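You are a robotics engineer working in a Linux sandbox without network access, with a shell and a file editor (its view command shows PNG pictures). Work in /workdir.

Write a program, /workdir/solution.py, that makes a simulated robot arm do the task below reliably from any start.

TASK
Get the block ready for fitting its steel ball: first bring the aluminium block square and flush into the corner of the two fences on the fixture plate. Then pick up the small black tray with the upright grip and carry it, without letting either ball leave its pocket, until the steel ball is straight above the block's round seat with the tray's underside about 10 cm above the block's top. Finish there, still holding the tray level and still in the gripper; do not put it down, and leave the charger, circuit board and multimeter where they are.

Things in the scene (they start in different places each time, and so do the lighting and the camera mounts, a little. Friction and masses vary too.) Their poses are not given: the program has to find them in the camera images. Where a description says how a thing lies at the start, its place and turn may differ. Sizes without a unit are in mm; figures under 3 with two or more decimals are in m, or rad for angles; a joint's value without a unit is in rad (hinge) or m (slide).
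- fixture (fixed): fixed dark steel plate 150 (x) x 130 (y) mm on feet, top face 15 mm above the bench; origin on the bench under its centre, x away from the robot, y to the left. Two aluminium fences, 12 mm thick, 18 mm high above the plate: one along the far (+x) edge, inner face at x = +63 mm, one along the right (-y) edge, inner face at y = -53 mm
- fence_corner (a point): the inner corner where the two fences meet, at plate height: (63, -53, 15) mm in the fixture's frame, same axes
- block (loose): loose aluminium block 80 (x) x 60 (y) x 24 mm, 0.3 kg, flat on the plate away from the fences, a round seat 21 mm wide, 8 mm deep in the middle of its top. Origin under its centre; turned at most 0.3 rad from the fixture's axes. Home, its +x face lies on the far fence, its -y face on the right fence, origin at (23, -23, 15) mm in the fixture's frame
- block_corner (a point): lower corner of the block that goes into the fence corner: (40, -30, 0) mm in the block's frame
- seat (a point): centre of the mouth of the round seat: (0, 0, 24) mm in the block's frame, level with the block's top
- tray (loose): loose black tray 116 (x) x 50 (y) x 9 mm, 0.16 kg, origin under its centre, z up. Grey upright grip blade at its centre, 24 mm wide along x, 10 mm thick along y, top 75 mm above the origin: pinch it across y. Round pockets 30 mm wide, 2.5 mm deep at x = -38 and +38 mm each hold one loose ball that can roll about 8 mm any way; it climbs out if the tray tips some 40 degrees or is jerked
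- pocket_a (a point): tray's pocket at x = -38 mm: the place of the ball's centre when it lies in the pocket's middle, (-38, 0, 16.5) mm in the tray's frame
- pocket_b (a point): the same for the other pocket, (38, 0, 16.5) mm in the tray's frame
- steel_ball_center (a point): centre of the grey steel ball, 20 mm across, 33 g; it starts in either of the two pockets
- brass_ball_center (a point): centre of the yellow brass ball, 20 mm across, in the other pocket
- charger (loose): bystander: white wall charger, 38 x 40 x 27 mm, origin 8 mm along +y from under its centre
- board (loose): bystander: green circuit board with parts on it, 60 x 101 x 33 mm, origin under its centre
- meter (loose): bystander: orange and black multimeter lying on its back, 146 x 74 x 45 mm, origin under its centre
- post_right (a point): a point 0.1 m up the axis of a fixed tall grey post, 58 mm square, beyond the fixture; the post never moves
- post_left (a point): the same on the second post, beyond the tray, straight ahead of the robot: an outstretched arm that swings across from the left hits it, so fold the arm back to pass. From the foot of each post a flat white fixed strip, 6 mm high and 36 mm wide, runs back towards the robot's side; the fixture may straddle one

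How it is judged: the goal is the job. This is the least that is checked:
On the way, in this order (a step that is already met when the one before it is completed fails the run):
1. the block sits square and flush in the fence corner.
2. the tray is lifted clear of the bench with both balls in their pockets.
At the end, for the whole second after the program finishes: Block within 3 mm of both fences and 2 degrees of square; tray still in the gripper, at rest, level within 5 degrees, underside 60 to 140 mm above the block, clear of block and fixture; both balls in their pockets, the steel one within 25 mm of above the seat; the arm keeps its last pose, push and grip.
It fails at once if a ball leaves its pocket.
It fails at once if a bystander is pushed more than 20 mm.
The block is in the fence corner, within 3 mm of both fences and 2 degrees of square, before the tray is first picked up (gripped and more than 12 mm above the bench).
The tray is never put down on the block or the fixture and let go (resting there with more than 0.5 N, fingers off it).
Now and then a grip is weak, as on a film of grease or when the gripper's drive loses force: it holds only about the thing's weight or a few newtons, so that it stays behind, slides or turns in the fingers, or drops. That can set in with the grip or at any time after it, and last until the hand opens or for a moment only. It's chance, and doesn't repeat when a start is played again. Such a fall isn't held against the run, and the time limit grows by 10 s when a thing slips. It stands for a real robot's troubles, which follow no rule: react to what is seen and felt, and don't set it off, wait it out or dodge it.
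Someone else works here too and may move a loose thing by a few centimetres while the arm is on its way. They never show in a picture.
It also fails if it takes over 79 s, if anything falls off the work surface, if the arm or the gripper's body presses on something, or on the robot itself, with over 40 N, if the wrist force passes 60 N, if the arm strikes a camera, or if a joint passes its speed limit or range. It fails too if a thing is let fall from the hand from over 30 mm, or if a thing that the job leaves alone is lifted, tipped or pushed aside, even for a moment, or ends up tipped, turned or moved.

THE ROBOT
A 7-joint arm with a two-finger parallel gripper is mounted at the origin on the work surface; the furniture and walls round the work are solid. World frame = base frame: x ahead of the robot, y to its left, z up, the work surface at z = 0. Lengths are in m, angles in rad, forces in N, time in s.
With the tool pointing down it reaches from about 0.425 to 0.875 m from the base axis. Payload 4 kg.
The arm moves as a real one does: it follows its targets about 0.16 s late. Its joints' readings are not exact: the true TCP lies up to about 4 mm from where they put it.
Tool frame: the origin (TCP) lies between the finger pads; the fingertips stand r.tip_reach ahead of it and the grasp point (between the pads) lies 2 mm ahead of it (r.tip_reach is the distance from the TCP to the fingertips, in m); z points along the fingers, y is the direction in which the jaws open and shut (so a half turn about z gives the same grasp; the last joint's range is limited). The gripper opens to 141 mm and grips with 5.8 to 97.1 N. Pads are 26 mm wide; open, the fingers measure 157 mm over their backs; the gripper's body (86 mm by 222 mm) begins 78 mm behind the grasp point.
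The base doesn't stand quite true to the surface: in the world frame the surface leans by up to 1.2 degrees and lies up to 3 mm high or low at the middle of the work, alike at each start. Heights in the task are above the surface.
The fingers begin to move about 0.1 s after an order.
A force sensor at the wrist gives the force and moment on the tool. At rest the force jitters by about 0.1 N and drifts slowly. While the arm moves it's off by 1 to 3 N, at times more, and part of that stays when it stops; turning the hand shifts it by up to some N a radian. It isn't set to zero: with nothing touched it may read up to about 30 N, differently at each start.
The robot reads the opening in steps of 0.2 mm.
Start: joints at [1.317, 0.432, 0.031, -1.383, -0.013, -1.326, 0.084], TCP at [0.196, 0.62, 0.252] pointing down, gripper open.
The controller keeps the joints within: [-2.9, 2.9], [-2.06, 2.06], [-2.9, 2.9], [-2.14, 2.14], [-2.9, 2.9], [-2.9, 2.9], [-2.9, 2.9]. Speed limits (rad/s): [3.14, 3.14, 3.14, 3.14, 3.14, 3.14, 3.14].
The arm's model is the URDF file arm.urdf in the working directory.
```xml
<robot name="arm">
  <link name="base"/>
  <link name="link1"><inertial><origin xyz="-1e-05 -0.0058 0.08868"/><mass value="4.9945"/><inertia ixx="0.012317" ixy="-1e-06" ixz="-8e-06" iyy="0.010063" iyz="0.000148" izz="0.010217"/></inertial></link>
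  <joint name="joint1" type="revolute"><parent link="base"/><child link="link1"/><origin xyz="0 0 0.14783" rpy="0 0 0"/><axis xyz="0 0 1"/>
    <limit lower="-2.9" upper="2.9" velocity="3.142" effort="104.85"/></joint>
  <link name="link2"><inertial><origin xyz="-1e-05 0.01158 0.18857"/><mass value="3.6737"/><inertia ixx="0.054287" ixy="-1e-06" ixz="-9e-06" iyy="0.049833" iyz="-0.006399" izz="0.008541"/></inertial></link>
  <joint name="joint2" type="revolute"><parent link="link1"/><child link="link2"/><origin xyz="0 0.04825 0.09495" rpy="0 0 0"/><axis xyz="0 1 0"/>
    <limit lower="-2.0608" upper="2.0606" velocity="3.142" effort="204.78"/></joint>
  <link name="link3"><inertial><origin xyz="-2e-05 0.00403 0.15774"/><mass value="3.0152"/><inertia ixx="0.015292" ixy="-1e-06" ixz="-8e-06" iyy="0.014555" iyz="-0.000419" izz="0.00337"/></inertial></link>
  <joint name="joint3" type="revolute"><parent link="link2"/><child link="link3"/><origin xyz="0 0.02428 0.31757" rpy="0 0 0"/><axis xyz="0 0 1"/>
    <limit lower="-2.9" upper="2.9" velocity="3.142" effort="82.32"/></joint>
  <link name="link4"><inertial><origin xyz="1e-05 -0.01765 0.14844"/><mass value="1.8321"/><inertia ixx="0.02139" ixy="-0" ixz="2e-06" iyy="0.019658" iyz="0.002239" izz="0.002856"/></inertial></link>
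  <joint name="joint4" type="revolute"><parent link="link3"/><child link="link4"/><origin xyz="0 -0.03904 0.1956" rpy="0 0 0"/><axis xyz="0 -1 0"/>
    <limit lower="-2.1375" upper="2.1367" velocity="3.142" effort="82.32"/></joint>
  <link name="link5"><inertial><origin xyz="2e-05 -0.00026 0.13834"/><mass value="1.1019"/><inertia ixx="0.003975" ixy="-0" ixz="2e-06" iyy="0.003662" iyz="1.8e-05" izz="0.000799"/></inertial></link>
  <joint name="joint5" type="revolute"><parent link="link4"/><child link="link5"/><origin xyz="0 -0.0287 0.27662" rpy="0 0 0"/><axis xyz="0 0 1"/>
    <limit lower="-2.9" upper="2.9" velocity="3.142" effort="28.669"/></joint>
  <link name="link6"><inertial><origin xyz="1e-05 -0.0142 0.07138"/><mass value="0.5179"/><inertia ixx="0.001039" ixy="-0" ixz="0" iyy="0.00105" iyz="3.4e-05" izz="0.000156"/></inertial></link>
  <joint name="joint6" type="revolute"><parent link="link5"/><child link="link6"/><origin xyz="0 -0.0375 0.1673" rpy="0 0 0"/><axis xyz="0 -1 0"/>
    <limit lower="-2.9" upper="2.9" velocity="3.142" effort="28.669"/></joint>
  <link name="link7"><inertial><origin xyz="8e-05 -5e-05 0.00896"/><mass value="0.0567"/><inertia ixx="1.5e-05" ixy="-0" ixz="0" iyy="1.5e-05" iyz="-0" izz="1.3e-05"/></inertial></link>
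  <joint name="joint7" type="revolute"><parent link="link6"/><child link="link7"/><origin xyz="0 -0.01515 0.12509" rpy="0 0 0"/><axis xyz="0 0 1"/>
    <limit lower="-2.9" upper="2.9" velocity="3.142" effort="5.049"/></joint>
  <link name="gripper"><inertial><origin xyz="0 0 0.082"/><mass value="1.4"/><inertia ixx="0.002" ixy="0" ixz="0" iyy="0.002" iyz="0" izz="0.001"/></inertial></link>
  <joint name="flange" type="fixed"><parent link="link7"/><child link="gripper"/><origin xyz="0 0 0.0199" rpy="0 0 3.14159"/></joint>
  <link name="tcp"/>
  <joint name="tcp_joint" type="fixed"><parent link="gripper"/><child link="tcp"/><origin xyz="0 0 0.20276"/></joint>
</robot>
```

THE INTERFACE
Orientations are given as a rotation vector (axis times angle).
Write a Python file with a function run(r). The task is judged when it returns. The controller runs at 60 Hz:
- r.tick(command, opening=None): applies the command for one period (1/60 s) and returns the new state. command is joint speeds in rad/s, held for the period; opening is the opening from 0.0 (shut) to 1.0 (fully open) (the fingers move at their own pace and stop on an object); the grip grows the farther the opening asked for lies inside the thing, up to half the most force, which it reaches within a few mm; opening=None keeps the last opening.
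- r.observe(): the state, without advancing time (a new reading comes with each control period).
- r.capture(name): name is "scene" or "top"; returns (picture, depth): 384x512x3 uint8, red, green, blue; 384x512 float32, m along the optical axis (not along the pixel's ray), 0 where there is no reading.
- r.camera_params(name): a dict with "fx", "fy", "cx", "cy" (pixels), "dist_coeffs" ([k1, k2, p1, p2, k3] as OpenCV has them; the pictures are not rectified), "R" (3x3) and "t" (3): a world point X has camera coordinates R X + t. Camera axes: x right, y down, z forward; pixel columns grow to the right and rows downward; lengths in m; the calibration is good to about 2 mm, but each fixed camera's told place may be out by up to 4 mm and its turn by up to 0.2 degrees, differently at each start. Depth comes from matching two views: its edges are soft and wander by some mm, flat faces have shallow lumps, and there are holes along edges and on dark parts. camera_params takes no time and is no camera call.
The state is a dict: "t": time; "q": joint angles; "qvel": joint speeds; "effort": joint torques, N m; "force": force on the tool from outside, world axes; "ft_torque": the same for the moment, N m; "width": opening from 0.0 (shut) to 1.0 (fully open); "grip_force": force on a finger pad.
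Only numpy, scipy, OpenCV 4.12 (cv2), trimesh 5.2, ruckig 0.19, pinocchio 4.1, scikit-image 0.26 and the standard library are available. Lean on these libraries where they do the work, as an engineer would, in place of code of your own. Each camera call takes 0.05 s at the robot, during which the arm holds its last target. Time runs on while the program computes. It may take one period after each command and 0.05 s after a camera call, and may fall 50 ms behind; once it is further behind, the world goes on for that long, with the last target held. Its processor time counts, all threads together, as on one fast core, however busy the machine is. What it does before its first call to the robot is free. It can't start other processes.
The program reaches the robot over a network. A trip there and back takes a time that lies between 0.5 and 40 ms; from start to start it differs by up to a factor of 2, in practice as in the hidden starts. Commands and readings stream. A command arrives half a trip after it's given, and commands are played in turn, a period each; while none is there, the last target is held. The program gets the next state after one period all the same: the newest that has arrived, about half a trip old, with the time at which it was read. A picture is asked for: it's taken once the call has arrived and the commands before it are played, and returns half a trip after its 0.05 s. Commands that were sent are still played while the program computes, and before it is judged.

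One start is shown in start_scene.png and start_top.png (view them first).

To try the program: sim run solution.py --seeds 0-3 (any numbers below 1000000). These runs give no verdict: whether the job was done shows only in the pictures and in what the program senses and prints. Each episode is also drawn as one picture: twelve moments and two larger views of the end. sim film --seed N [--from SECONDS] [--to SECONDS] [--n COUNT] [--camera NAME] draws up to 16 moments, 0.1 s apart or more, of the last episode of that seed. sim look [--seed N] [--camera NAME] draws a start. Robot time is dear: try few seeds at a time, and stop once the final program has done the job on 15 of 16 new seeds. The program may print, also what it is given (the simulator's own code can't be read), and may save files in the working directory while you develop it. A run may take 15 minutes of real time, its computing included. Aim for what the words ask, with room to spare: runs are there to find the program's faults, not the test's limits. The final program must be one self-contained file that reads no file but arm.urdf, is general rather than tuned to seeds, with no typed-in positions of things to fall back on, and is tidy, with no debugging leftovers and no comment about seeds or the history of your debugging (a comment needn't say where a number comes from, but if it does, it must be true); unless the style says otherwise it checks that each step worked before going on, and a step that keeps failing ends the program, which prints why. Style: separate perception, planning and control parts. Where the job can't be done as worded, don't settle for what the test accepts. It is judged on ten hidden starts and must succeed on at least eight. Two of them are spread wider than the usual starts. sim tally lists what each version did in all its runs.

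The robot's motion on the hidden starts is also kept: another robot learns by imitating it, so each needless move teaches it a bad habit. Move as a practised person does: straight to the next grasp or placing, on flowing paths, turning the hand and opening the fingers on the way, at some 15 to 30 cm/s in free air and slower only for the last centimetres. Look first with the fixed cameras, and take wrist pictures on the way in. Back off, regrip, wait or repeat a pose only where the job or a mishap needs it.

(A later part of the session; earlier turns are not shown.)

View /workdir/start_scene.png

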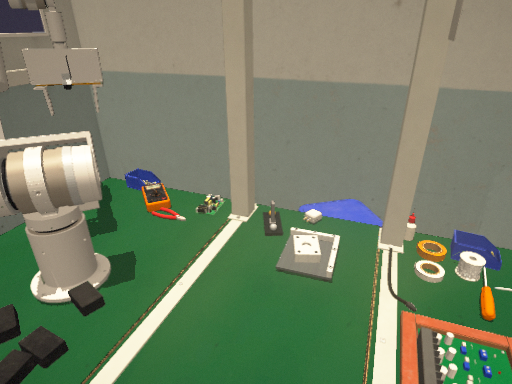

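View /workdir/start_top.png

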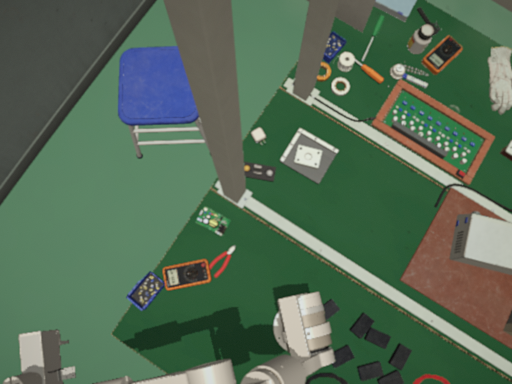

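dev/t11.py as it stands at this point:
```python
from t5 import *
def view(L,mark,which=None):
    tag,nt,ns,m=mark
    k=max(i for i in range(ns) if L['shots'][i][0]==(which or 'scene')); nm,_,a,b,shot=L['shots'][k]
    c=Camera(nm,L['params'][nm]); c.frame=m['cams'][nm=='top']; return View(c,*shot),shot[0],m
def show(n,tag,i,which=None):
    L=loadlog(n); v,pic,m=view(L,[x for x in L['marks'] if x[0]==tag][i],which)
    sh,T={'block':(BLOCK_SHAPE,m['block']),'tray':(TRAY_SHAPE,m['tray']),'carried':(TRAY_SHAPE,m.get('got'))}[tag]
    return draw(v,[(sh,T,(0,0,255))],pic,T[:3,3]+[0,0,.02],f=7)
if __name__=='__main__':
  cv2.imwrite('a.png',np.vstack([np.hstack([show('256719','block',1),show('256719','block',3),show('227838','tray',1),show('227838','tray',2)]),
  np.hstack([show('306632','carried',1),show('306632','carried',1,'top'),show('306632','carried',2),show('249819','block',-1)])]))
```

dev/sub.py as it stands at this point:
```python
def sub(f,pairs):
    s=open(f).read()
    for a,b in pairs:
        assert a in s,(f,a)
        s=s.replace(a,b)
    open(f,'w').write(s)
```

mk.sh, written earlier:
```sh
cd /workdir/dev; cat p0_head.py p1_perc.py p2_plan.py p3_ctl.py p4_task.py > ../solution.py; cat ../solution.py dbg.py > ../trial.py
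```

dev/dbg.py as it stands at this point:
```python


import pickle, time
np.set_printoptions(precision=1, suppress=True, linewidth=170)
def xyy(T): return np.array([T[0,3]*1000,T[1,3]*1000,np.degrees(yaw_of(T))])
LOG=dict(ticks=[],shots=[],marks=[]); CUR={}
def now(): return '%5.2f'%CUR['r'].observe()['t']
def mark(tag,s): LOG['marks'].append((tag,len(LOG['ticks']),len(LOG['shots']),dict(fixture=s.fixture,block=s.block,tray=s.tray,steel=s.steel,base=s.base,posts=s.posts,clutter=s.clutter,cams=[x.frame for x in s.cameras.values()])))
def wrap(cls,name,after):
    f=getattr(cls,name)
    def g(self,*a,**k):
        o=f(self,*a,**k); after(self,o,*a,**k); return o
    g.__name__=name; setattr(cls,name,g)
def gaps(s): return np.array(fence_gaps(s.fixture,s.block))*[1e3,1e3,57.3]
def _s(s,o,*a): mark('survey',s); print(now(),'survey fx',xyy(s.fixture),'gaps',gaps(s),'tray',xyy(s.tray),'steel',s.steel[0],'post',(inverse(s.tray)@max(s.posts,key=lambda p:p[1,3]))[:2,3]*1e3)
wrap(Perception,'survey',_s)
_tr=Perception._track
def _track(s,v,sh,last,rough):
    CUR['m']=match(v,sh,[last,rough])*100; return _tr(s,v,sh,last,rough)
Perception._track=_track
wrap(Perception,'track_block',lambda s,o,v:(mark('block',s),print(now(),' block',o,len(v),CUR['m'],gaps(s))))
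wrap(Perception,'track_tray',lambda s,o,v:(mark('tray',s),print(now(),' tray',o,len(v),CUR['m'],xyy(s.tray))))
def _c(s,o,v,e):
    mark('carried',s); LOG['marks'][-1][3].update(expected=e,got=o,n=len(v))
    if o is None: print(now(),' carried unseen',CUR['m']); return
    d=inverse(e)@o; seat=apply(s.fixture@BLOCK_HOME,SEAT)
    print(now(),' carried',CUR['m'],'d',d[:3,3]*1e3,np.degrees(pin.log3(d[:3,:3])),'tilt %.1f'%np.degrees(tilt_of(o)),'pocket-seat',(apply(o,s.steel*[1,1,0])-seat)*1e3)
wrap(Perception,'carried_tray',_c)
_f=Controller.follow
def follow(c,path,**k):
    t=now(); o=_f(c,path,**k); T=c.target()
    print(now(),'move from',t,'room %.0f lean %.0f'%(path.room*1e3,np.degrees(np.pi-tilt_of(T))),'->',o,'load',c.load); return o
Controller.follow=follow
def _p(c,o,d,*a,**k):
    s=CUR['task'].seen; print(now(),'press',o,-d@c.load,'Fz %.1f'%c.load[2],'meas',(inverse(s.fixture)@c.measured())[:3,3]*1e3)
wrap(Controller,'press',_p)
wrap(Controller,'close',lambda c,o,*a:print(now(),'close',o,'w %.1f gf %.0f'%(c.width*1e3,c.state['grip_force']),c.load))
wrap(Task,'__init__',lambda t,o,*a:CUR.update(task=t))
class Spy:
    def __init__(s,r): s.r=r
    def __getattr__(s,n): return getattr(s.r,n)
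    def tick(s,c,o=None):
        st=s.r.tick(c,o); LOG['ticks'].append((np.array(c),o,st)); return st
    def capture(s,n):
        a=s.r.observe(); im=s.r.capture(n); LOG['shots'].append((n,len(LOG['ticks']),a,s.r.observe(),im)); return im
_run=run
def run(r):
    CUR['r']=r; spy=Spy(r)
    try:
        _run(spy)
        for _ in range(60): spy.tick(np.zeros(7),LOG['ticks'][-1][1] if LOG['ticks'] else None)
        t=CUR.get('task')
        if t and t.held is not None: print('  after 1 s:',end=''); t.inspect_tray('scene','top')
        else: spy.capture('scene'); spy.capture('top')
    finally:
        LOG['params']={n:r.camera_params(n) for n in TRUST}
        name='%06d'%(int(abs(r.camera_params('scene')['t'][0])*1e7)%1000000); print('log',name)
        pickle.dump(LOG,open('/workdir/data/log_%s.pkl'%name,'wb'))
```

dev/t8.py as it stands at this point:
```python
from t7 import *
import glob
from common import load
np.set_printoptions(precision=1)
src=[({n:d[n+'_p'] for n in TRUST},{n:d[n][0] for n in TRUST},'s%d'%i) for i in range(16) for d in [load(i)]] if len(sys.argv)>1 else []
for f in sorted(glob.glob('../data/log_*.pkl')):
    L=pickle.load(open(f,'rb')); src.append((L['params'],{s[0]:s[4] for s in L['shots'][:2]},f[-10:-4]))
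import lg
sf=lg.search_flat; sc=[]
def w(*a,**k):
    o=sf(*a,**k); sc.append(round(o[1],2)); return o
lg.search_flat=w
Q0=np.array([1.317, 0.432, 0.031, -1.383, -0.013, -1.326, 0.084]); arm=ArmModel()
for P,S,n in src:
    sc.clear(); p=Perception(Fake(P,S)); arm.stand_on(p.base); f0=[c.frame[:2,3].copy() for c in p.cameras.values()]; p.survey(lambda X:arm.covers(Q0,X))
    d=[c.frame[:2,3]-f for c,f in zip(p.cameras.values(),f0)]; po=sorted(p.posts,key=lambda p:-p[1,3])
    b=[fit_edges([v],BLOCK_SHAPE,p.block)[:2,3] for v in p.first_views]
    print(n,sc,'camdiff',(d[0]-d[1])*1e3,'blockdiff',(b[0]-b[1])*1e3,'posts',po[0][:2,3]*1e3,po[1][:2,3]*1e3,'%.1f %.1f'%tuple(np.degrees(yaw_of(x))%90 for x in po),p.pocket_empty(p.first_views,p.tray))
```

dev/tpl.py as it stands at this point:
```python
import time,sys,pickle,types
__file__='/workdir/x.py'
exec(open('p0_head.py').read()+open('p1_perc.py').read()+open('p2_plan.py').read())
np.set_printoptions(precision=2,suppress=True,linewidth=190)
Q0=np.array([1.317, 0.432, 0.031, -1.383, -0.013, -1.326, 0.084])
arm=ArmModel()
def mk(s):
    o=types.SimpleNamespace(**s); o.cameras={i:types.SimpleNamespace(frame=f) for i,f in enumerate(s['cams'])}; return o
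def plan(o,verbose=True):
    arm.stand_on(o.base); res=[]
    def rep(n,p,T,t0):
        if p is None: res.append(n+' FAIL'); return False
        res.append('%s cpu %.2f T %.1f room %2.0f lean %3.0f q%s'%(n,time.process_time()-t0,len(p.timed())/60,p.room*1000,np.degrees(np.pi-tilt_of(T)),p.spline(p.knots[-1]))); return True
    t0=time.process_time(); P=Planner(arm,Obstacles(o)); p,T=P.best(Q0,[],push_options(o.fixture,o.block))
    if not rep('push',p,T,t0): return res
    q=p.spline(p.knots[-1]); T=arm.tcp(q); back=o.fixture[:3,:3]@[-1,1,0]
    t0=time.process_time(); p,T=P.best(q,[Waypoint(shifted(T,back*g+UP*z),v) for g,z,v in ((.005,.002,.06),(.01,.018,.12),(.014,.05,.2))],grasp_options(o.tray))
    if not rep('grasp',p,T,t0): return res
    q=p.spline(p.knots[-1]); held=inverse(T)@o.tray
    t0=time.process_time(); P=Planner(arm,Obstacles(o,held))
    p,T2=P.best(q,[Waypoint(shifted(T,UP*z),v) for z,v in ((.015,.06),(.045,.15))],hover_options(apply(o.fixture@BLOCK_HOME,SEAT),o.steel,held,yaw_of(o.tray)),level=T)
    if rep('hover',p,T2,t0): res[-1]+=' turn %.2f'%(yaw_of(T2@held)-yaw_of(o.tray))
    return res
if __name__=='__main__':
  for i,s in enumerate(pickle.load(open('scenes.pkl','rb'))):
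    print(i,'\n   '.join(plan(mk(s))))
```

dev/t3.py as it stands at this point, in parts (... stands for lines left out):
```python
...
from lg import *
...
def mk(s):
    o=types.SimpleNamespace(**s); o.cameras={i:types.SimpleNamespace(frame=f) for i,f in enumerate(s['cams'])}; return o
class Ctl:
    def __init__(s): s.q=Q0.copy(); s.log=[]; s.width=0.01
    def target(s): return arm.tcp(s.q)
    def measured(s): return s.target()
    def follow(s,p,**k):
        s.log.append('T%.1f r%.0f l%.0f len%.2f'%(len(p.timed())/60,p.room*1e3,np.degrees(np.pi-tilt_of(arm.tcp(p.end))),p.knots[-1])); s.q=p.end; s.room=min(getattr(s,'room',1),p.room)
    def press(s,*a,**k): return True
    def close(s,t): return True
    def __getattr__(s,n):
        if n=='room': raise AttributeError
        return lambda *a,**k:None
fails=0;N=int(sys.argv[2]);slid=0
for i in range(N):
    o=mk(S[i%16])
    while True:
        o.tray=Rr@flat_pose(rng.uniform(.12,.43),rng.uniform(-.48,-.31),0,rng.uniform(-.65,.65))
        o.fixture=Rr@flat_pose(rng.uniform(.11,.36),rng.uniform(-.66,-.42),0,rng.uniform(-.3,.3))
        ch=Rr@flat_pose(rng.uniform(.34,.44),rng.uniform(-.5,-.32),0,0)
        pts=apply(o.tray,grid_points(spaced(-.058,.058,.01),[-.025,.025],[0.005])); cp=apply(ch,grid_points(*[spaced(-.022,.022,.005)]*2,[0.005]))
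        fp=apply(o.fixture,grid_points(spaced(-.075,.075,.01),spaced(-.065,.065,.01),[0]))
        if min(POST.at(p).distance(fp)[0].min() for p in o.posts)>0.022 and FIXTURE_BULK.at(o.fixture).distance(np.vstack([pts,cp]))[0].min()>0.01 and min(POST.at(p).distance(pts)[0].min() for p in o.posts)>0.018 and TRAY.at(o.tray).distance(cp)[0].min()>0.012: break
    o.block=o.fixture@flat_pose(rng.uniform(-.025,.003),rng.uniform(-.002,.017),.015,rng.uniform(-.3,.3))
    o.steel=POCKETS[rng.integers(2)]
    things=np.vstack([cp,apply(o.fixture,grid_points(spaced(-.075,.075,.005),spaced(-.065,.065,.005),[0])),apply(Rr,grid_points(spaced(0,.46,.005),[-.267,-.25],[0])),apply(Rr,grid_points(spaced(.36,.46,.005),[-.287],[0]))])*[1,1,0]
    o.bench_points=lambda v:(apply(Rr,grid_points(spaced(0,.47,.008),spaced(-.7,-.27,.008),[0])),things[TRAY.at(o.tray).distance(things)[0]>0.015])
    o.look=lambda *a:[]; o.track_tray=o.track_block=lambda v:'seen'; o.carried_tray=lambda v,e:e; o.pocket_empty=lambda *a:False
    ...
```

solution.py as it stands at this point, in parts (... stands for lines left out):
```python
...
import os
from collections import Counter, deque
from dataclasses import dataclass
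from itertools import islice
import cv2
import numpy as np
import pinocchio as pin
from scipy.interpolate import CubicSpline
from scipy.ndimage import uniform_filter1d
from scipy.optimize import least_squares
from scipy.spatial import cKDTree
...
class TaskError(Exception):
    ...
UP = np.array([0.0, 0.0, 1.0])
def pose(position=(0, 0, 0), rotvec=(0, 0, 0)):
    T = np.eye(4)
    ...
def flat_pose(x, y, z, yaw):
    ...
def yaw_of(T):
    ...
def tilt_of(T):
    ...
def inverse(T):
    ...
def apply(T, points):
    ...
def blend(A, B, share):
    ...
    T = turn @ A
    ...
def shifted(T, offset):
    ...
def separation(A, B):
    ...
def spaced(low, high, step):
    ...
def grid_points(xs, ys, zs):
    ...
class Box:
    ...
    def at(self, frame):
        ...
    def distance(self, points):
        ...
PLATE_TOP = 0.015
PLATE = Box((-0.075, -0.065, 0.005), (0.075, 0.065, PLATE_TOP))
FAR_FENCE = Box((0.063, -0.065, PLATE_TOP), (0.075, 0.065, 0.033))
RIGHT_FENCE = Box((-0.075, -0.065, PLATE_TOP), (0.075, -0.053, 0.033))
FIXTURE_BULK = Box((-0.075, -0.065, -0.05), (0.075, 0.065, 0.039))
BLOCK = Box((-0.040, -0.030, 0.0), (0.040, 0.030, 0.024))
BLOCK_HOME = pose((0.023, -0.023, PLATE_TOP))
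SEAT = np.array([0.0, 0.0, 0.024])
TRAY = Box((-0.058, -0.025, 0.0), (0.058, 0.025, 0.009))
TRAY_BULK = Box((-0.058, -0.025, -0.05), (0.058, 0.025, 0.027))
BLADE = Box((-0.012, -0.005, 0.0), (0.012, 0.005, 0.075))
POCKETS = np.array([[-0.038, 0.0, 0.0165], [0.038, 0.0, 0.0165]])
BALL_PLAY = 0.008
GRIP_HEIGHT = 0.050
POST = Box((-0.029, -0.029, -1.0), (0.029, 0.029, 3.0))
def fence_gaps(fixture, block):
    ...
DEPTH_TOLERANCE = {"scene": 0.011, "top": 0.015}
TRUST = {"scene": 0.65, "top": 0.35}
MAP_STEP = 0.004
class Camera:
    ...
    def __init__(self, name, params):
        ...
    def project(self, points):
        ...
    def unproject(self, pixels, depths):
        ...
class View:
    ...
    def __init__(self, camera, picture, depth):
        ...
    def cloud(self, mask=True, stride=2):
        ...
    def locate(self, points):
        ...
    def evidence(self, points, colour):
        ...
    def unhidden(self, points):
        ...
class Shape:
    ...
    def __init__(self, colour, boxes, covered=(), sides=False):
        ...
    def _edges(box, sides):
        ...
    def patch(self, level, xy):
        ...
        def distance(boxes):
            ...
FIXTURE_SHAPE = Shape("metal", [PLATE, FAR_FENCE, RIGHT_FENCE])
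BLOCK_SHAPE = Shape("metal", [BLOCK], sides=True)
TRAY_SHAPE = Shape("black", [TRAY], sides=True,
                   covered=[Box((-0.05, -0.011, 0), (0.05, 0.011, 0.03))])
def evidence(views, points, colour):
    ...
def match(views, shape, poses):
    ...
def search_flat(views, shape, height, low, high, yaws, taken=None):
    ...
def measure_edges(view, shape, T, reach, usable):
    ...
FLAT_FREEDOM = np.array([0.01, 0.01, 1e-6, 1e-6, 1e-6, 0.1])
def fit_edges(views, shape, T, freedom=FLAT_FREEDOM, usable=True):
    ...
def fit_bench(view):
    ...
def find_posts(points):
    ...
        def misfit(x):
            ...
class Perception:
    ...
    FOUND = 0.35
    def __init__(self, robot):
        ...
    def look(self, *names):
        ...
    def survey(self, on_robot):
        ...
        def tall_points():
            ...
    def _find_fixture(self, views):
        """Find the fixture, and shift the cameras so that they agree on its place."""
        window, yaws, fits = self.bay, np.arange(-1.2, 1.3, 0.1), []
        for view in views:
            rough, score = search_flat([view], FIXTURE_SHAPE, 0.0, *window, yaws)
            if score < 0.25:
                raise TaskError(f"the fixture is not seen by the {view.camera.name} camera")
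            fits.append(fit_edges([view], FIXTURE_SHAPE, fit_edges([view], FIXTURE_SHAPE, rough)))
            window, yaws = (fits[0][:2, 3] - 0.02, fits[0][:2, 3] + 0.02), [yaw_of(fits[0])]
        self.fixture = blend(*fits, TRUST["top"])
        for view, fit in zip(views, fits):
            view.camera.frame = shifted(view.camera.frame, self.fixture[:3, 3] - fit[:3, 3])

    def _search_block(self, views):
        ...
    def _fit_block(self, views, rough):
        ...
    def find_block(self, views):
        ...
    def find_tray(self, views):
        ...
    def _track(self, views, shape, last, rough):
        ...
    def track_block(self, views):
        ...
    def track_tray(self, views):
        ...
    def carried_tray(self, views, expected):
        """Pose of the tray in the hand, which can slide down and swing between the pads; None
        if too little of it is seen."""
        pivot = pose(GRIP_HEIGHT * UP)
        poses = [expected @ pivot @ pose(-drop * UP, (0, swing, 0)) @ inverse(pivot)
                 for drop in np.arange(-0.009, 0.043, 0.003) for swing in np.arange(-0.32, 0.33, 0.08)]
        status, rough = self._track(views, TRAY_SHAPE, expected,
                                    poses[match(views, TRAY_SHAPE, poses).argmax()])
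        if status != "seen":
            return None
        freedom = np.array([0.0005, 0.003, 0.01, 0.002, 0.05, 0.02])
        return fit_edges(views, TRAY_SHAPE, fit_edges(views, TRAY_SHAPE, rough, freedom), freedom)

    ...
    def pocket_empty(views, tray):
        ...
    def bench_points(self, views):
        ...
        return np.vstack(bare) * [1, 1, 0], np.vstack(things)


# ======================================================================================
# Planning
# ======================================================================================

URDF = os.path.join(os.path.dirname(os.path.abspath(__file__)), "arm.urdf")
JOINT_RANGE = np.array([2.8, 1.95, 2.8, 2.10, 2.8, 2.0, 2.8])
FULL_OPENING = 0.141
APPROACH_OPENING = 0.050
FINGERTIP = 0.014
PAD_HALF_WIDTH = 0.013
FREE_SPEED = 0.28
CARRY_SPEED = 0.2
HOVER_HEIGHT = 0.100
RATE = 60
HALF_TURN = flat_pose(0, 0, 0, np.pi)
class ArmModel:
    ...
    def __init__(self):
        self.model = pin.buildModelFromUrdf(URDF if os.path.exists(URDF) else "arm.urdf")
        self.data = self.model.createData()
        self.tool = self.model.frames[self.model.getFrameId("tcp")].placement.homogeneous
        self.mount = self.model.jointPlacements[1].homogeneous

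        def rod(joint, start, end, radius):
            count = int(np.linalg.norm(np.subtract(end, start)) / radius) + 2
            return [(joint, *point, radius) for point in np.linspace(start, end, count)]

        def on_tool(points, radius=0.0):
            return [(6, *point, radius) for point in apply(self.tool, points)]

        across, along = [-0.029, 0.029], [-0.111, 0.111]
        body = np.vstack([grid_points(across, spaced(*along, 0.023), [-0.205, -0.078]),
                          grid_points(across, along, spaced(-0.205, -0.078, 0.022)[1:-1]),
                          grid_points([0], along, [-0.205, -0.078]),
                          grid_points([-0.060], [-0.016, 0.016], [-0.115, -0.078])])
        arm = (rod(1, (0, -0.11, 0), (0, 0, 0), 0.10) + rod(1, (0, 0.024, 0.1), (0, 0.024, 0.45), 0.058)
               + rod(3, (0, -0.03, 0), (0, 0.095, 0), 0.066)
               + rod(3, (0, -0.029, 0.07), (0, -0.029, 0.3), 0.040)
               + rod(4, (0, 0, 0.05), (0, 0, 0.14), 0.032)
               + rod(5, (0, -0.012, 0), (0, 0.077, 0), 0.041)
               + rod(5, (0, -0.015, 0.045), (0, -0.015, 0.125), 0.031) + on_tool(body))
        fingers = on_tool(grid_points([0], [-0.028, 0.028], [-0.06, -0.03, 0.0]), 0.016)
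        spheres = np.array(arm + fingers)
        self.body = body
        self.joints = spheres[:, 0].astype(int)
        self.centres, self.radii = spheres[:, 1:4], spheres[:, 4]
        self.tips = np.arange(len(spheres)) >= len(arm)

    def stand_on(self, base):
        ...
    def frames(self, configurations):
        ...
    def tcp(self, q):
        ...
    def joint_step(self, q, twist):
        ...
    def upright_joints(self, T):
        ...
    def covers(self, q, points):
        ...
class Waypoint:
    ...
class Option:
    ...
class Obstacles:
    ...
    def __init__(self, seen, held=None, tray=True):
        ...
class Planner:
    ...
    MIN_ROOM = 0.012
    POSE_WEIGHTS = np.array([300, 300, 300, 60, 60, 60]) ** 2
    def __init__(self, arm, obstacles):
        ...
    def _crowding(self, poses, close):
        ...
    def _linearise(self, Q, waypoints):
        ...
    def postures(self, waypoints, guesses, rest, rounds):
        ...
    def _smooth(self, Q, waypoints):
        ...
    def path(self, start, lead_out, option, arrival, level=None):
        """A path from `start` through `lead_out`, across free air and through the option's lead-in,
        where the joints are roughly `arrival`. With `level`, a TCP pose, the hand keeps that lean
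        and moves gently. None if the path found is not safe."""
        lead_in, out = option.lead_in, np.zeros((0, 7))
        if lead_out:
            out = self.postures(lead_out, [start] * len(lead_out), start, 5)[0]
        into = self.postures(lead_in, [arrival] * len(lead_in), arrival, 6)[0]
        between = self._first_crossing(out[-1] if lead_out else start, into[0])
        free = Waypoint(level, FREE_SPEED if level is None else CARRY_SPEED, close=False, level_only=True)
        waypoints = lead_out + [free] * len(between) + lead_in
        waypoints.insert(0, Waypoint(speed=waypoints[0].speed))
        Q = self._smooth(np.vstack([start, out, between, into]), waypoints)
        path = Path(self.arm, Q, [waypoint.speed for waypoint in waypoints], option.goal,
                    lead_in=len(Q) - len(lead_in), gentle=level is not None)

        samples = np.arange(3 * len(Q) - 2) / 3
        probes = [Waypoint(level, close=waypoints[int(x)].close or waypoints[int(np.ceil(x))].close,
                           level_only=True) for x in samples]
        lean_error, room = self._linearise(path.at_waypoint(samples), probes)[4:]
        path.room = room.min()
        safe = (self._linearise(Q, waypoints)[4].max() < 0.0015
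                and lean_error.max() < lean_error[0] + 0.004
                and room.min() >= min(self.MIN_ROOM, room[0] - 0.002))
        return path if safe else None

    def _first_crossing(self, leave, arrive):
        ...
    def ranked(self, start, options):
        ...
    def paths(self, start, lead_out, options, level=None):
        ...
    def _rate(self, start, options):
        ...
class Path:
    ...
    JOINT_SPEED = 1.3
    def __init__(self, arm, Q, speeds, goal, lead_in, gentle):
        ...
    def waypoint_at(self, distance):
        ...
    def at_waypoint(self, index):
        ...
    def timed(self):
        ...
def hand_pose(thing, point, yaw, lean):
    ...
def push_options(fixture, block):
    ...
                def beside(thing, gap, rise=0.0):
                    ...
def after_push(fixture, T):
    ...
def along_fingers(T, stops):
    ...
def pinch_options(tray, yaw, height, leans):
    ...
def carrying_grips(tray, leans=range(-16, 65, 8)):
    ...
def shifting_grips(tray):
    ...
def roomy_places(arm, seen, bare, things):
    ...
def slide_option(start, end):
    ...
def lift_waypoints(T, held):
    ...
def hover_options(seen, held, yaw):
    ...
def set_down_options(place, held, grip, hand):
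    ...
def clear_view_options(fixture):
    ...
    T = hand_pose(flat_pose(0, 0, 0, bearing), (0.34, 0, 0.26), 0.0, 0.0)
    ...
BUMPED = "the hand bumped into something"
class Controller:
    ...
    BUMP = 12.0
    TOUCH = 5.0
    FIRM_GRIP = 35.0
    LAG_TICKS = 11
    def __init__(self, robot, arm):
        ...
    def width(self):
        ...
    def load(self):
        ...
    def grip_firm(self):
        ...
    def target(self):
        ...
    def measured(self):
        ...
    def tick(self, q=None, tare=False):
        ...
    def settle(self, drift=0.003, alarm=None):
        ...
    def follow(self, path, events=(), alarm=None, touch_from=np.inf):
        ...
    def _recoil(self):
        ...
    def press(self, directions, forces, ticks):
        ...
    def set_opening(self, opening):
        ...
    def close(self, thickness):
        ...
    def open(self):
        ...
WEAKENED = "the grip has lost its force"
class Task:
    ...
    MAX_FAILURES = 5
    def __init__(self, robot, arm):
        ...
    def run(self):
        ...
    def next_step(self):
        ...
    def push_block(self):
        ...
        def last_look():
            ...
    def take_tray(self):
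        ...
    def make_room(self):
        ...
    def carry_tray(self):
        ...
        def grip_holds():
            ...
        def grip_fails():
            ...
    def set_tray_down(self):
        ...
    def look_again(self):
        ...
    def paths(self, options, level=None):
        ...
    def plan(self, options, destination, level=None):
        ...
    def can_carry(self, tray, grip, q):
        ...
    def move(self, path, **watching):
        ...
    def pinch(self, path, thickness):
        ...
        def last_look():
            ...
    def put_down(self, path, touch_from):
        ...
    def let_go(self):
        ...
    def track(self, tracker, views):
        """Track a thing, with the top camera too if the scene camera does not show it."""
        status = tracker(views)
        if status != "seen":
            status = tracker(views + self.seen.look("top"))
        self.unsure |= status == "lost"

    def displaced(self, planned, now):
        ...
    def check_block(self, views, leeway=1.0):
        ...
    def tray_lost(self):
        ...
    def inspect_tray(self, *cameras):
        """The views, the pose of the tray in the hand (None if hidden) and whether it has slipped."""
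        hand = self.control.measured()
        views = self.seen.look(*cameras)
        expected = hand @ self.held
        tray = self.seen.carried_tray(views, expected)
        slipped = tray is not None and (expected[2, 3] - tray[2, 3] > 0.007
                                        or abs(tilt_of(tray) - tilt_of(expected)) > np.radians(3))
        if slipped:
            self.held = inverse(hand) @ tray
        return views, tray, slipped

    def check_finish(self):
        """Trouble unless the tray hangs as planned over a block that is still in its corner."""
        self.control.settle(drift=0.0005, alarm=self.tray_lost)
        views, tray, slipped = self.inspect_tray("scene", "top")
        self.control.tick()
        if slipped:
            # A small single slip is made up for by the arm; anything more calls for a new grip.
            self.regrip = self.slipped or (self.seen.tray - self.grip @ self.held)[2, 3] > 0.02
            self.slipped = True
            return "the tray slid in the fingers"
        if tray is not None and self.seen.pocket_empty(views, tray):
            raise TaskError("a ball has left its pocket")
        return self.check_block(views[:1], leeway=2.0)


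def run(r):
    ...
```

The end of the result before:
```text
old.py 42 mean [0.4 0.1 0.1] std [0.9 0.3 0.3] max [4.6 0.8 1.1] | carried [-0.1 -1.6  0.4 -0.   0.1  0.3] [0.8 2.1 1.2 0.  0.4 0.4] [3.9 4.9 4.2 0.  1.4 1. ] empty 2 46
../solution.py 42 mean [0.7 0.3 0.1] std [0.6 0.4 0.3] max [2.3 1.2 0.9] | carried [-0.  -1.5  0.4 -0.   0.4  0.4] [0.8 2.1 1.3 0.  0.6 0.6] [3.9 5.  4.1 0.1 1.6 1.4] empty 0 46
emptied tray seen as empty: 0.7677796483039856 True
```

```bash
cd /workdir; sed -i "s/print(now(),'press',o,-d@c.load/print(now(),'press',o,-np.array(d)@c.load/" dev/dbg.py; sh dev/mk.sh; for s in 24 0 9 30; do sim run trial.py --seeds $s | grep -E "^seed.*ran|survey|press|block|peaks|Done|Stop|log|lean 0 -> None load \[-[0-9]" | cut -c1-150; done
```

```text
seed 24: ran (15.0 s, 0.47 s of it while the program computed)
  peaks (forces smoothed over 0.04 s; joint_speed as a share of its limit): {'wrist_N': 14.24, 'joint_speed': 0.36}
     0.35 survey fx [ 421.  -317.7   19.7] gaps [44.7 34.   6.3] tray [ 421.1 -180.5   13. ] steel -0.038 post [ 95.  158.6]
     4.39  block seen 1 [83.2 88.5] [44.5 34.2  6.4]
     6.39 move from  0.46 room 35 lean 0 -> None load [-1.8  4.9  2.6]
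     6.41 press True [5.7] Fz 3.2 meas [-16.1   0.8  41.5]
     7.26 press True [7.3 9.5] Fz 6.8 meas [-5.  -2.1 41.5]
     8.78  block seen 1 [64.7 72.8] [-0.7  1.6  0.5]
    12.59  block seen 1 [53.8 71.9] [-0.   1.  -1.7]
    Done: the block is in the corner and the steel ball is held above its seat.
    log 256719
seed 0: ran (16.52 s, 0.43 s of it while the program computed)
  peaks (forces smoothed over 0.04 s; joint_speed as a share of its limit): {'wrist_N': 14.66, 'joint_speed': 0.43}
     0.33 survey fx [ 405.5 -321.9   29.4] gaps [44.5 43.3 15.2] tray [ 495.1 -135.7   48. ] steel 0.038 post [83.1 93.6]
     4.44  block seen 1 [84.3 89.5] [44.  43.4 15.1]
     6.38 move from  0.42 room 35 lean 0 -> None load [-4.2  3.3  2.7]
     6.39 press True [5.7] Fz 3.5 meas [-17.1   4.4  40.9]
     7.42 press True [7.5 6.9] Fz 0.4 meas [-6.2  4.6 41.3]
     9.28  block seen 1 [66.2 75. ] [-0.8  0.8  0.2]
    14.12  block seen 1 [55.7 67.7] [-1.   1.7  0.5]
    Done: the block is in the corner and the steel ball is held above its seat.
    log 121501
seed 9: ran (15.8 s, 0.46 s of it while the program computed)
  peaks (forces smoothed over 0.04 s; joint_speed as a share of its limit): {'wrist_N': 11.87, 'joint_speed': 0.21}
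     0.37 survey fx [ 448.4 -412.3   35.3] gaps [36.2 47.5 14.5] tray [ 480.  -258.4   24. ] steel -0.038 post [104.  227.8]
     4.79  block seen 1 [66.9 78.6] [35.8 47.2 14.2]
     6.76 move from  0.46 room 35 lean 0 -> None load [-4.4  3.1  1.8]
     6.78 press True [5.8] Fz 2.3 meas [-16.3   2.4  41.1]
     7.83 press True [9.2 7.6] Fz 1.0 meas [-6.3  2.5 41.4]
     9.49  block seen 1 [70.9 72.6] [-0.4  1.1  0.1]
    12.87 move from 10.78 room 35 lean 0 -> None load [-0.2 -0.4 -0. ]
    13.39  block seen 1 [72.6 73.6] [-0.5  0.7  0.3]
    Done: the block is in the corner and the steel ball is held above its seat.
    log 119679
seed 30: ran (15.71 s, 0.47 s of it while the program computed)
  peaks (forces smoothed over 0.04 s; joint_speed as a share of its limit): {'wrist_N': 16.24, 'joint_speed': 0.43}
     0.38 survey fx [ 424.8 -271.    31.5] gaps [ 32.7  46.8 -13.6] tray [ 454.3 -115.2   33.4] steel -0.038 post [82.1 73.7]
     4.18  block seen 1 [86.1 93.9] [ 32.4  47.1 -13.7]
     6.15 move from  0.47 room 35 lean 0 -> None load [-2.8  3.2  3.5]
     6.18 press True [6.1] Fz 5.3 meas [-17.5   3.8  41.2]
     7.20 press True [8.3 9.5] Fz 1.6 meas [-5.8  3.5 41.5]
     8.88  block seen 1 [55. 56.] [-1.7  1.4  0.2]
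    13.29  block seen 1 [66.5 67.2] [-1.6  1.3 -0.3]
    Done: the block is in the corner and the steel ball is held above its seat.
    log 333053
```

```bash
cd /workdir/dev; python lg.py 121501 5.9 7.5 3 | cut -c1-125;  python lg.py 256719 6.1 7.3 4 | cut -c1-125
```

```text
5.91 cmd [-22.    9.7  41. ] meas [-27.9  14.1  41. ] F [0. 0. 0.] M [0. 0. 0.] o 50.0 w 50.1 gf 0.3
5.96 cmd [-20.5   8.5  41. ] meas [-26.   13.1  40.9] F [ 0.4  0.3 -0. ] M [-0.3  0.8 -1.3] o 50.0 w 50.1 gf 0.3
6.01 cmd [-19.2   7.2  41. ] meas [-24.3  12.   40.9] F [0.4 1.1 0.1] M [ 1.1  0.4 -0.9] o 50.0 w 50.1 gf 0.3
6.06 cmd [-17.9   5.9  41. ] meas [-22.6  10.9  41. ] F [ 0.4  0.7 -0.4] M [ 2.4 -1.6 -1.1] o 50.0 w 50.1 gf 0.3
6.11 cmd [-16.9   4.4  41. ] meas [-21.3   9.6  41. ] F [ 0.4  0.9 -0.7] M [ 2.8 -3.   0.1] o 50.0 w 50.1 gf 0.3
6.16 cmd [-16.    2.9  41. ] meas [-20.1   8.3  41.1] F [-0.   0.9 -0.9] M [ 1.9 -2.6 -0.3] o 50.0 w 50.1 gf 0.3
6.21 cmd [-15.2   1.4  41. ] meas [-19.2   7.1  41.1] F [-0.7  1.2 -0.8] M [19.5  7.7  2.5] o 50.0 w 50.1 gf 0.6
6.26 cmd [-14.5   0.   41. ] meas [-18.4   5.8  41.1] F [-0.9  1.1 -1. ] M [14.6  6.4  2.6] o 50.0 w 50.1 gf 0.5
6.31 cmd [-14.   -1.2  41. ] meas [-17.6   4.6  41.2] F [-0.7  3.2 -0.3] M [69.9 16.4 10.7] o 50.0 w 50.1 gf 2.0
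6.36 cmd [-13.6  -2.2  41. ] meas [-17.2   4.5  41. ] F [-1.4  5.5  2. ] M [121.9  28.8  16.8] o 50.0 w 50.1 gf 2.8
6.41 cmd [-13.   -2.6  41. ] meas [-17.    4.4  40.9] F [-2.4  7.9  4.6] M [177.4  43.3  24.6] o 50.0 w 50.1 gf 4.0
6.46 cmd [-11.8  -2.6  41.1] meas [-16.8   4.3  40.9] F [-3.1  9.6  6.3] M [218.7  52.4  31.1] o 50.0 w 50.1 gf 4.9
6.51 cmd [-10.8  -2.3  41.2] meas [-16.7   4.2  40.9] F [-4.4 10.7  7.6] M [241.4  63.7  33.2] o 50.0 w 50.1 gf 5.4
6.56 cmd [-9.8 -1.8 41.3] meas [-16.4   4.2  40.9] F [-4.1 11.2  7.8] M [260.6  60.2  35.7] o 50.0 w 50.1 gf 5.8
6.61 cmd [-8.8 -1.2 41.5] meas [-16.1   4.2  40.9] F [-4.4 11.3  7.5] M [255.   68.6  36.7] o 50.0 w 50.1 gf 5.7
6.66 cmd [-7.9 -0.6 41.6] meas [-15.2   4.3  40.9] F [-3.1 10.5  6.3] M [240.   58.8  33.6] o 50.0 w 50.1 gf 5.3
6.71 cmd [-6.9 -0.1 41.7] meas [-14.2   4.3  41. ] F [-2.6  9.3  4.5] M [206.8  51.2  28.9] o 50.0 w 50.1 gf 4.6
6.76 cmd [-5.7  0.2 41.8] meas [-13.    4.4  41. ] F [-2.6  7.8  2.5] M [168.2  43.8  23.6] o 50.0 w 50.1 gf 3.8
6.81 cmd [-4.6  0.4 41.9] meas [-11.7   4.5  41.1] F [-1.9  6.1  0.1] M [133.5  33.4  18.6] o 50.0 w 50.1 gf 3.1
6.86 cmd [-3.3  0.2 41.9] meas [-10.5   4.5  41.2] F [-1.1  5.2 -1.4] M [107.1  24.5  16. ] o 50.0 w 50.1 gf 2.6
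6.91 cmd [-2.1 -0.  41.9] meas [-9.3  4.5 41.4] F [-1.2  5.6 -1.6] M [103.5  23.8  14.1] o 50.0 w 50.1 gf 2.6
6.96 cmd [-0.8 -0.3 41.9] meas [-8.1  4.5 41.5] F [-1.4  5.7 -1.7] M [115.6  25.6  16.3] o 50.0 w 50.1 gf 2.8
7.01 cmd [ 0.4 -0.5 41.9] meas [-7.6  4.5 41.4] F [-4.5  6.3 -1. ] M [129.2  97.8  21.4] o 50.0 w 50.1 gf 3.1
7.06 cmd [ 1.4 -0.6 41.9] meas [-7.6  4.4 41.2] F [-4.8  7.8  0.3] M [162.9  99.   25.8] o 50.0 w 50.1 gf 3.9
7.11 cmd [ 2.3 -0.5 41.9] meas [-7.7  4.4 41.2] F [-4.9  9.1  1.5] M [192.1  99.5  29.6] o 50.0 w 50.1 gf 4.5
7.16 cmd [ 3.1 -0.3 41.9] meas [-7.7  4.4 41.2] F [-4.9  9.9  2.6] M [210.7 101.   31.5] o 50.0 w 50.1 gf 5.0
7.21 cmd [ 4.   0.1 42. ] meas [-7.7  4.5 41.1] F [-5.2 10.3  2.7] M [223.2 102.5  33. ] o 50.0 w 50.1 gf 5.2
7.26 cmd [ 4.7  0.5 42. ] meas [-7.6  4.4 41.2] F [-5.2 10.4  2.3] M [225.1 104.   32.8] o 50.0 w 50.1 gf 5.3
7.31 cmd [ 5.5  1.  42.1] meas [-7.5  4.4 41.3] F [-6.8  9.2  1.7] M [204.6 155.1  32.1] o 50.0 w 50.1 gf 4.8
7.36 cmd [ 6.1  1.3 42.1] meas [-7.4  4.5 41.3] F [-8.5  8.1  1.1] M [179.7 183.4  31. ] o 50.0 w 50.1 gf 4.3
7.41 cmd [ 6.5  1.5 42.1] meas [-6.6  4.6 41.3] F [-6.8  6.8 -0.8] M [139.4 148.5  24.4] o 50.0 w 50.1 gf 3.3
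6.12 cmd [-15.    1.1  41. ] meas [-19.2   6.   41.4] F [0. 0. 0.] M [0. 0. 0.] o 50.0 w 50.1 gf 0.4
6.19 cmd [-14.2  -0.7  41. ] meas [-17.6   4.1  41.5] F [ 0.5  0.8 -0.6] M [ 3.9 -7.8 -0.5] o 50.0 w 50.1 gf 0.4
6.26 cmd [-13.6  -2.1  41. ] meas [-16.9   2.   41.7] F [ 0.3  0.5 -0. ] M [ 2.3 -6.9 -0.1] o 50.0 w 50.1 gf 0.3
6.33 cmd [-13.3  -2.9  41. ] meas [-16.5   1.2  41.6] F [0.8 4.6 1.3] M [ 83.4 -21.1   2.6] o 50.0 w 50.1 gf 2.2
6.39 cmd [-13.2  -3.1  41. ] meas [-16.2   0.9  41.5] F [0.8 6.8 3.9] M [139.4 -14.7   0.4] o 50.0 w 50.1 gf 3.4
6.46 cmd [-12.   -3.3  41.1] meas [-16.    0.7  41.4] F [0.1 8.2 5.2] M [166.4  -9.2  -1.6] o 50.0 w 50.1 gf 4.1
6.53 cmd [-10.3  -3.2  41.2] meas [-15.7   0.6  41.4] F [-0.1  8.7  6.2] M [179.3  -0.7  -2. ] o 50.0 w 50.1 gf 4.3
6.59 cmd [-8.6 -3.  41.3] meas [-15.2   0.3  41.4] F [-0.1  8.6  5.2] M [178.4   9.3  -9.8] o 50.0 w 50.1 gf 4.3
6.66 cmd [-7.  -2.9 41.4] meas [-14.7  -0.1  41.3] F [-1.1  6.2  1.6] M [116.3  25.   -8.4] o 50.0 w 50.1 gf 2.7
6.72 cmd [-5.3 -3.3 41.4] meas [-13.1  -1.6  41.6] F [-0.2  2.1 -0.6] M [27.3  7.5 -4.9] o 50.0 w 50.1 gf 0.8
6.79 cmd [-3.6 -4.1 41.4] meas [-11.2  -1.8  41.6] F [-1.   4.6 -0.1] M [83.4 24.5 -3.6] o 50.0 w 50.1 gf 2.0
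6.86 cmd [-2.  -4.7 41.4] meas [-9.3 -1.9 41.5] F [-1.8  6.2  2. ] M [130.3  41.   -1.3] o 50.0 w 50.1 gf 3.1
6.92 cmd [-0.3 -5.  41.4] meas [-7.7 -2.  41.5] F [-1.8  7.2  3.8] M [153.   50.2   0.1] o 50.0 w 50.1 gf 3.6
6.99 cmd [ 1.4 -5.1 41.5] meas [-6.3 -2.1 41.5] F [-2.5  8.3  4.7] M [168.7  59.4  -0.2] o 50.0 w 50.1 gf 4.0
7.06 cmd [ 2.9 -5.  41.6] meas [-5.1 -2.1 41.5] F [-4.4  8.8  5.4] M [175.4 112.3  -1.1] o 50.0 w 50.1 gf 4.8
7.12 cmd [ 4.1 -4.7 41.7] meas [-5.  -2.1 41.5] F [-6.2  8.8  6.5] M [182.5 143.9   0.3] o 50.0 w 50.1 gf 5.3
7.19 cmd [ 4.9 -4.5 41.8] meas [-4.9 -2.1 41.5] F [-6.5  9.7  7.1] M [204.4 149.9   0.7] o 50.0 w 50.1 gf 5.6
7.26 cmd [ 5.7 -4.1 41.9] meas [-5.  -2.1 41.5] F [-6.6 10.4  7.1] M [218.1 150.8   1. ] o 50.0 w 50.1 gf 5.8
```

```bash
cd /workdir/dev; cat > audit.py <<'E'
from t11 import *
import re,glob
names=sys.argv[1:] or [f[-10:-4] for f in sorted(glob.glob('../data/log_*.pkl'))]
tiles=[]
for n in names:
    n,_,lab=n.partition(':')
    L=loadlog(n)
    if not L['marks'] or L['marks'][0][0]!='survey' or L['marks'][-1][0]!='carried': continue
    m0=L['marks'][0][3]; m=L['marks'][-1][3]
    def vw(k):
        nm,_,a,b,shot=L['shots'][k]; c=Camera(nm,L['params'][nm]); c.frame=m0['cams'][nm=='top']; return View(c,*shot),shot[0]
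    (v0,p0),(v1,p1),(v2,p2)=vw(0),vw(len(L['shots'])-2),vw(len(L['shots'])-1)
    out=[]
    for a,b in ((v0,v1),(vw(1)[0],v2)):
        P=a.cloud(cv2.erode((~a.green).astype(np.uint8),np.ones((3,3)))>0,1); P=P[(P[:,2]>0.012)&(P[:,2]<0.05)&(P[:,0]>0.2)&(P[:,0]<0.75)&(P[:,1]>-0.45)]
        P=P[(FIXTURE_BULK.at(m0['fixture']).distance(P)[0]>0.015)&(TRAY_BULK.at(m0['tray']).distance(P)[0]>0.05)]
        g=P[b.green[b.locate(P)[0]]]; out.append((len(g),np.round(np.median(g,0)[:2]*100) if len(g)>15 else ''))
    T=m['got'] if m['got'] is not None else m['expected']; seat=apply(m['fixture']@BLOCK_HOME,SEAT)
    if max(o[0] for o in out)>15: print(n,lab,'bystander pixels now bare',out)
    im=draw(v1,[],p1,seat+[0,0,.07],f=3,w=52,h=58); u=np.rint(v1.camera.project(seat+[0,0,.07])[0])-[52,58]
    q=(v1.camera.project(np.array([seat,seat+[0,0,.1165]]))[0]-u+.5)*3
    cv2.circle(im,tuple(q[1].astype(int).tolist()),22,(0,0,255),1); cv2.circle(im,tuple(q[0].astype(int).tolist()),2,(0,0,255),-1)
    cv2.putText(im,lab or n,(3,18),0,.6,(0,255,255),2)
    t=draw(v2,[],p2,seat+[0,0,.12],f=2,w=22,h=22); im[-t.shape[0]:,:t.shape[1]]=t; tiles.append(im)
tiles=tiles[-24:]; tiles+=[tiles[0]*0]*(-len(tiles)%6)
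cv2.imwrite('a.png',np.vstack([np.hstack(tiles[k:k+6]) for k in range(0,len(tiles),6)]))
E
python audit.py
```

View /workdir/dev/a.png

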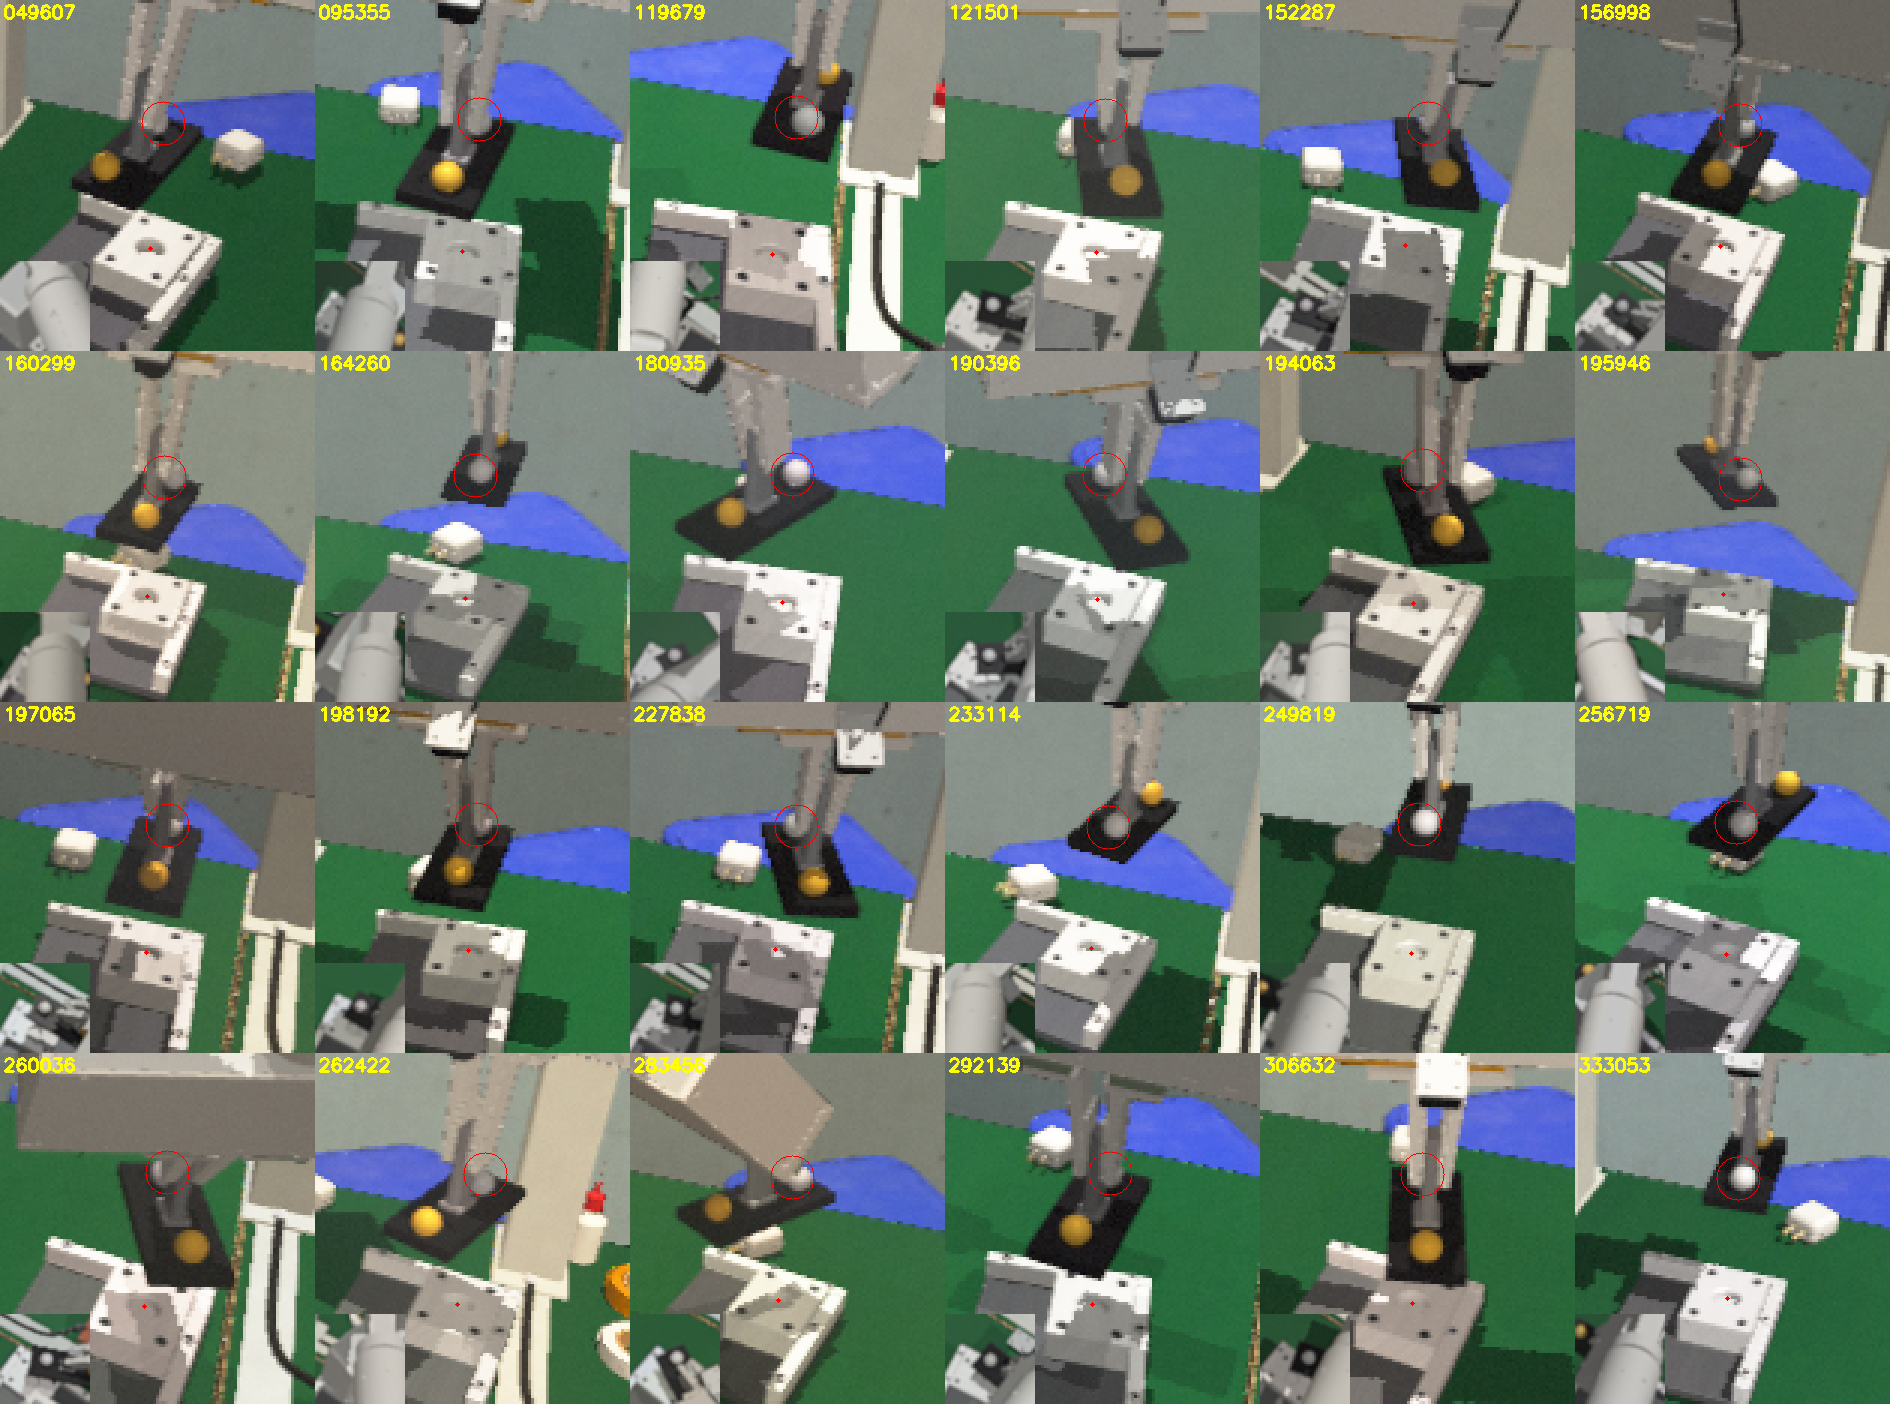

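```bash
cd /workdir/dev; python - <<'E'
from sub import sub
sub('p1_perc.py',[
('''        window, yaws, fits = self.bay, np.arange(-1.2, 1.3, 0.1), []
        for view in views:
            rough, score = search_flat([view], FIXTURE_SHAPE, 0.0, *window, yaws)
            if score < 0.25:
                raise TaskError(f"the fixture is not seen by the {view.camera.name} camera")
            fits.append(fit_edges([view], FIXTURE_SHAPE, fit_edges([view], FIXTURE_SHAPE, rough)))
            window, yaws = (fits[0][:2, 3] - 0.02, fits[0][:2, 3] + 0.02), [yaw_of(fits[0])]
        self.fixture = blend(*fits, TRUST["top"])
        for view, fit in zip(views, fits):
''','''        def find(view, window, yaws):
            rough, score = search_flat([view], FIXTURE_SHAPE, 0.0, *window, yaws)
            if score < 0.25:
                return None
            return fit_edges([view], FIXTURE_SHAPE, fit_edges([view], FIXTURE_SHAPE, rough))

        in_scene = find(views[0], self.bay, np.arange(-1.2, 1.3, 0.1))
        if in_scene is None:
            raise TaskError("the fixture is not seen")
        in_top = find(views[1], (in_scene[:2, 3] - 0.02, in_scene[:2, 3] + 0.02), [yaw_of(in_scene)])
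        fits = [in_scene, in_scene if in_top is None else in_top]
        self.fixture = blend(*fits, TRUST["top"])
        for view, fit in zip(views, fits):
'''),
('''        """Pose of the tray in the hand, which can slide down and swing between the pads; None
        if too little of it is seen."""''','''        """Status and pose of the tray in the hand, where it can slide down and swing between the pads."""'''),
('''        if status != "seen":
            return None
        freedom''','''        if status != "seen":
            return status, expected
        freedom'''),
("        return fit_edges(views, TRAY_SHAPE, fit_edges(views, TRAY_SHAPE, rough, freedom), freedom)","        return status, fit_edges(views, TRAY_SHAPE, fit_edges(views, TRAY_SHAPE, rough, freedom), freedom)"),
])
sub('p4_task.py',[
('''        """The views, the pose of the tray in the hand (None if hidden) and whether it has slipped."""''','''        """The views, the pose of the tray in the hand and whether it has slipped."""'''),
('''        tray = self.seen.carried_tray(views, expected)
        slipped = tray is not None and (expected[2, 3] - tray[2, 3] > 0.007
                                        or abs(tilt_of(tray) - tilt_of(expected)) > np.radians(3))
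''','''        status, tray = self.seen.carried_tray(views, expected)
        slipped = (status == "lost" or expected[2, 3] - tray[2, 3] > 0.007
                   or abs(tilt_of(tray) - tilt_of(expected)) > np.radians(3))
'''),
("        if tray is not None and self.seen.pocket_empty","        if self.seen.pocket_empty"),
])
sub('p2_plan.py',[
('URDF = os.path.join(os.path.dirname(os.path.abspath(__file__)), "arm.urdf")\n',''),
('URDF if os.path.exists(URDF) else "arm.urdf"','"arm.urdf"'),
("        path.room = room.min()\n",""),
])
sub('p0_head.py',[("import os\n","")])
sub('dbg.py',[("def _c(s,o,v,e):\n","def _c(s,o,v,e):\n    o=o[1] if o[0]=='seen' else None\n"),
("_f=Controller.follow","""_pl=Planner._linearise
def _lin(s,*a):
    o=_pl(s,*a); CUR['lin']=o; return o
Planner._linearise=_lin
def _pa(s,o,*a,**k):
    if o is not None: o.room=CUR['lin'][5].min()
wrap(Planner,'path',_pa)
_f=Controller.follow""")])
sub('t3.py',[("o.carried_tray=lambda v,e:e","o.carried_tray=lambda v,e:('seen',e)"),("p.room","0.03")])
E
ln -sf ../arm.urdf arm.urdf; sh mk.sh; awk 'length>108{print FILENAME": "FNR": "length}' ../solution.py; cat ../solution.py | sed -n 1,620p
```

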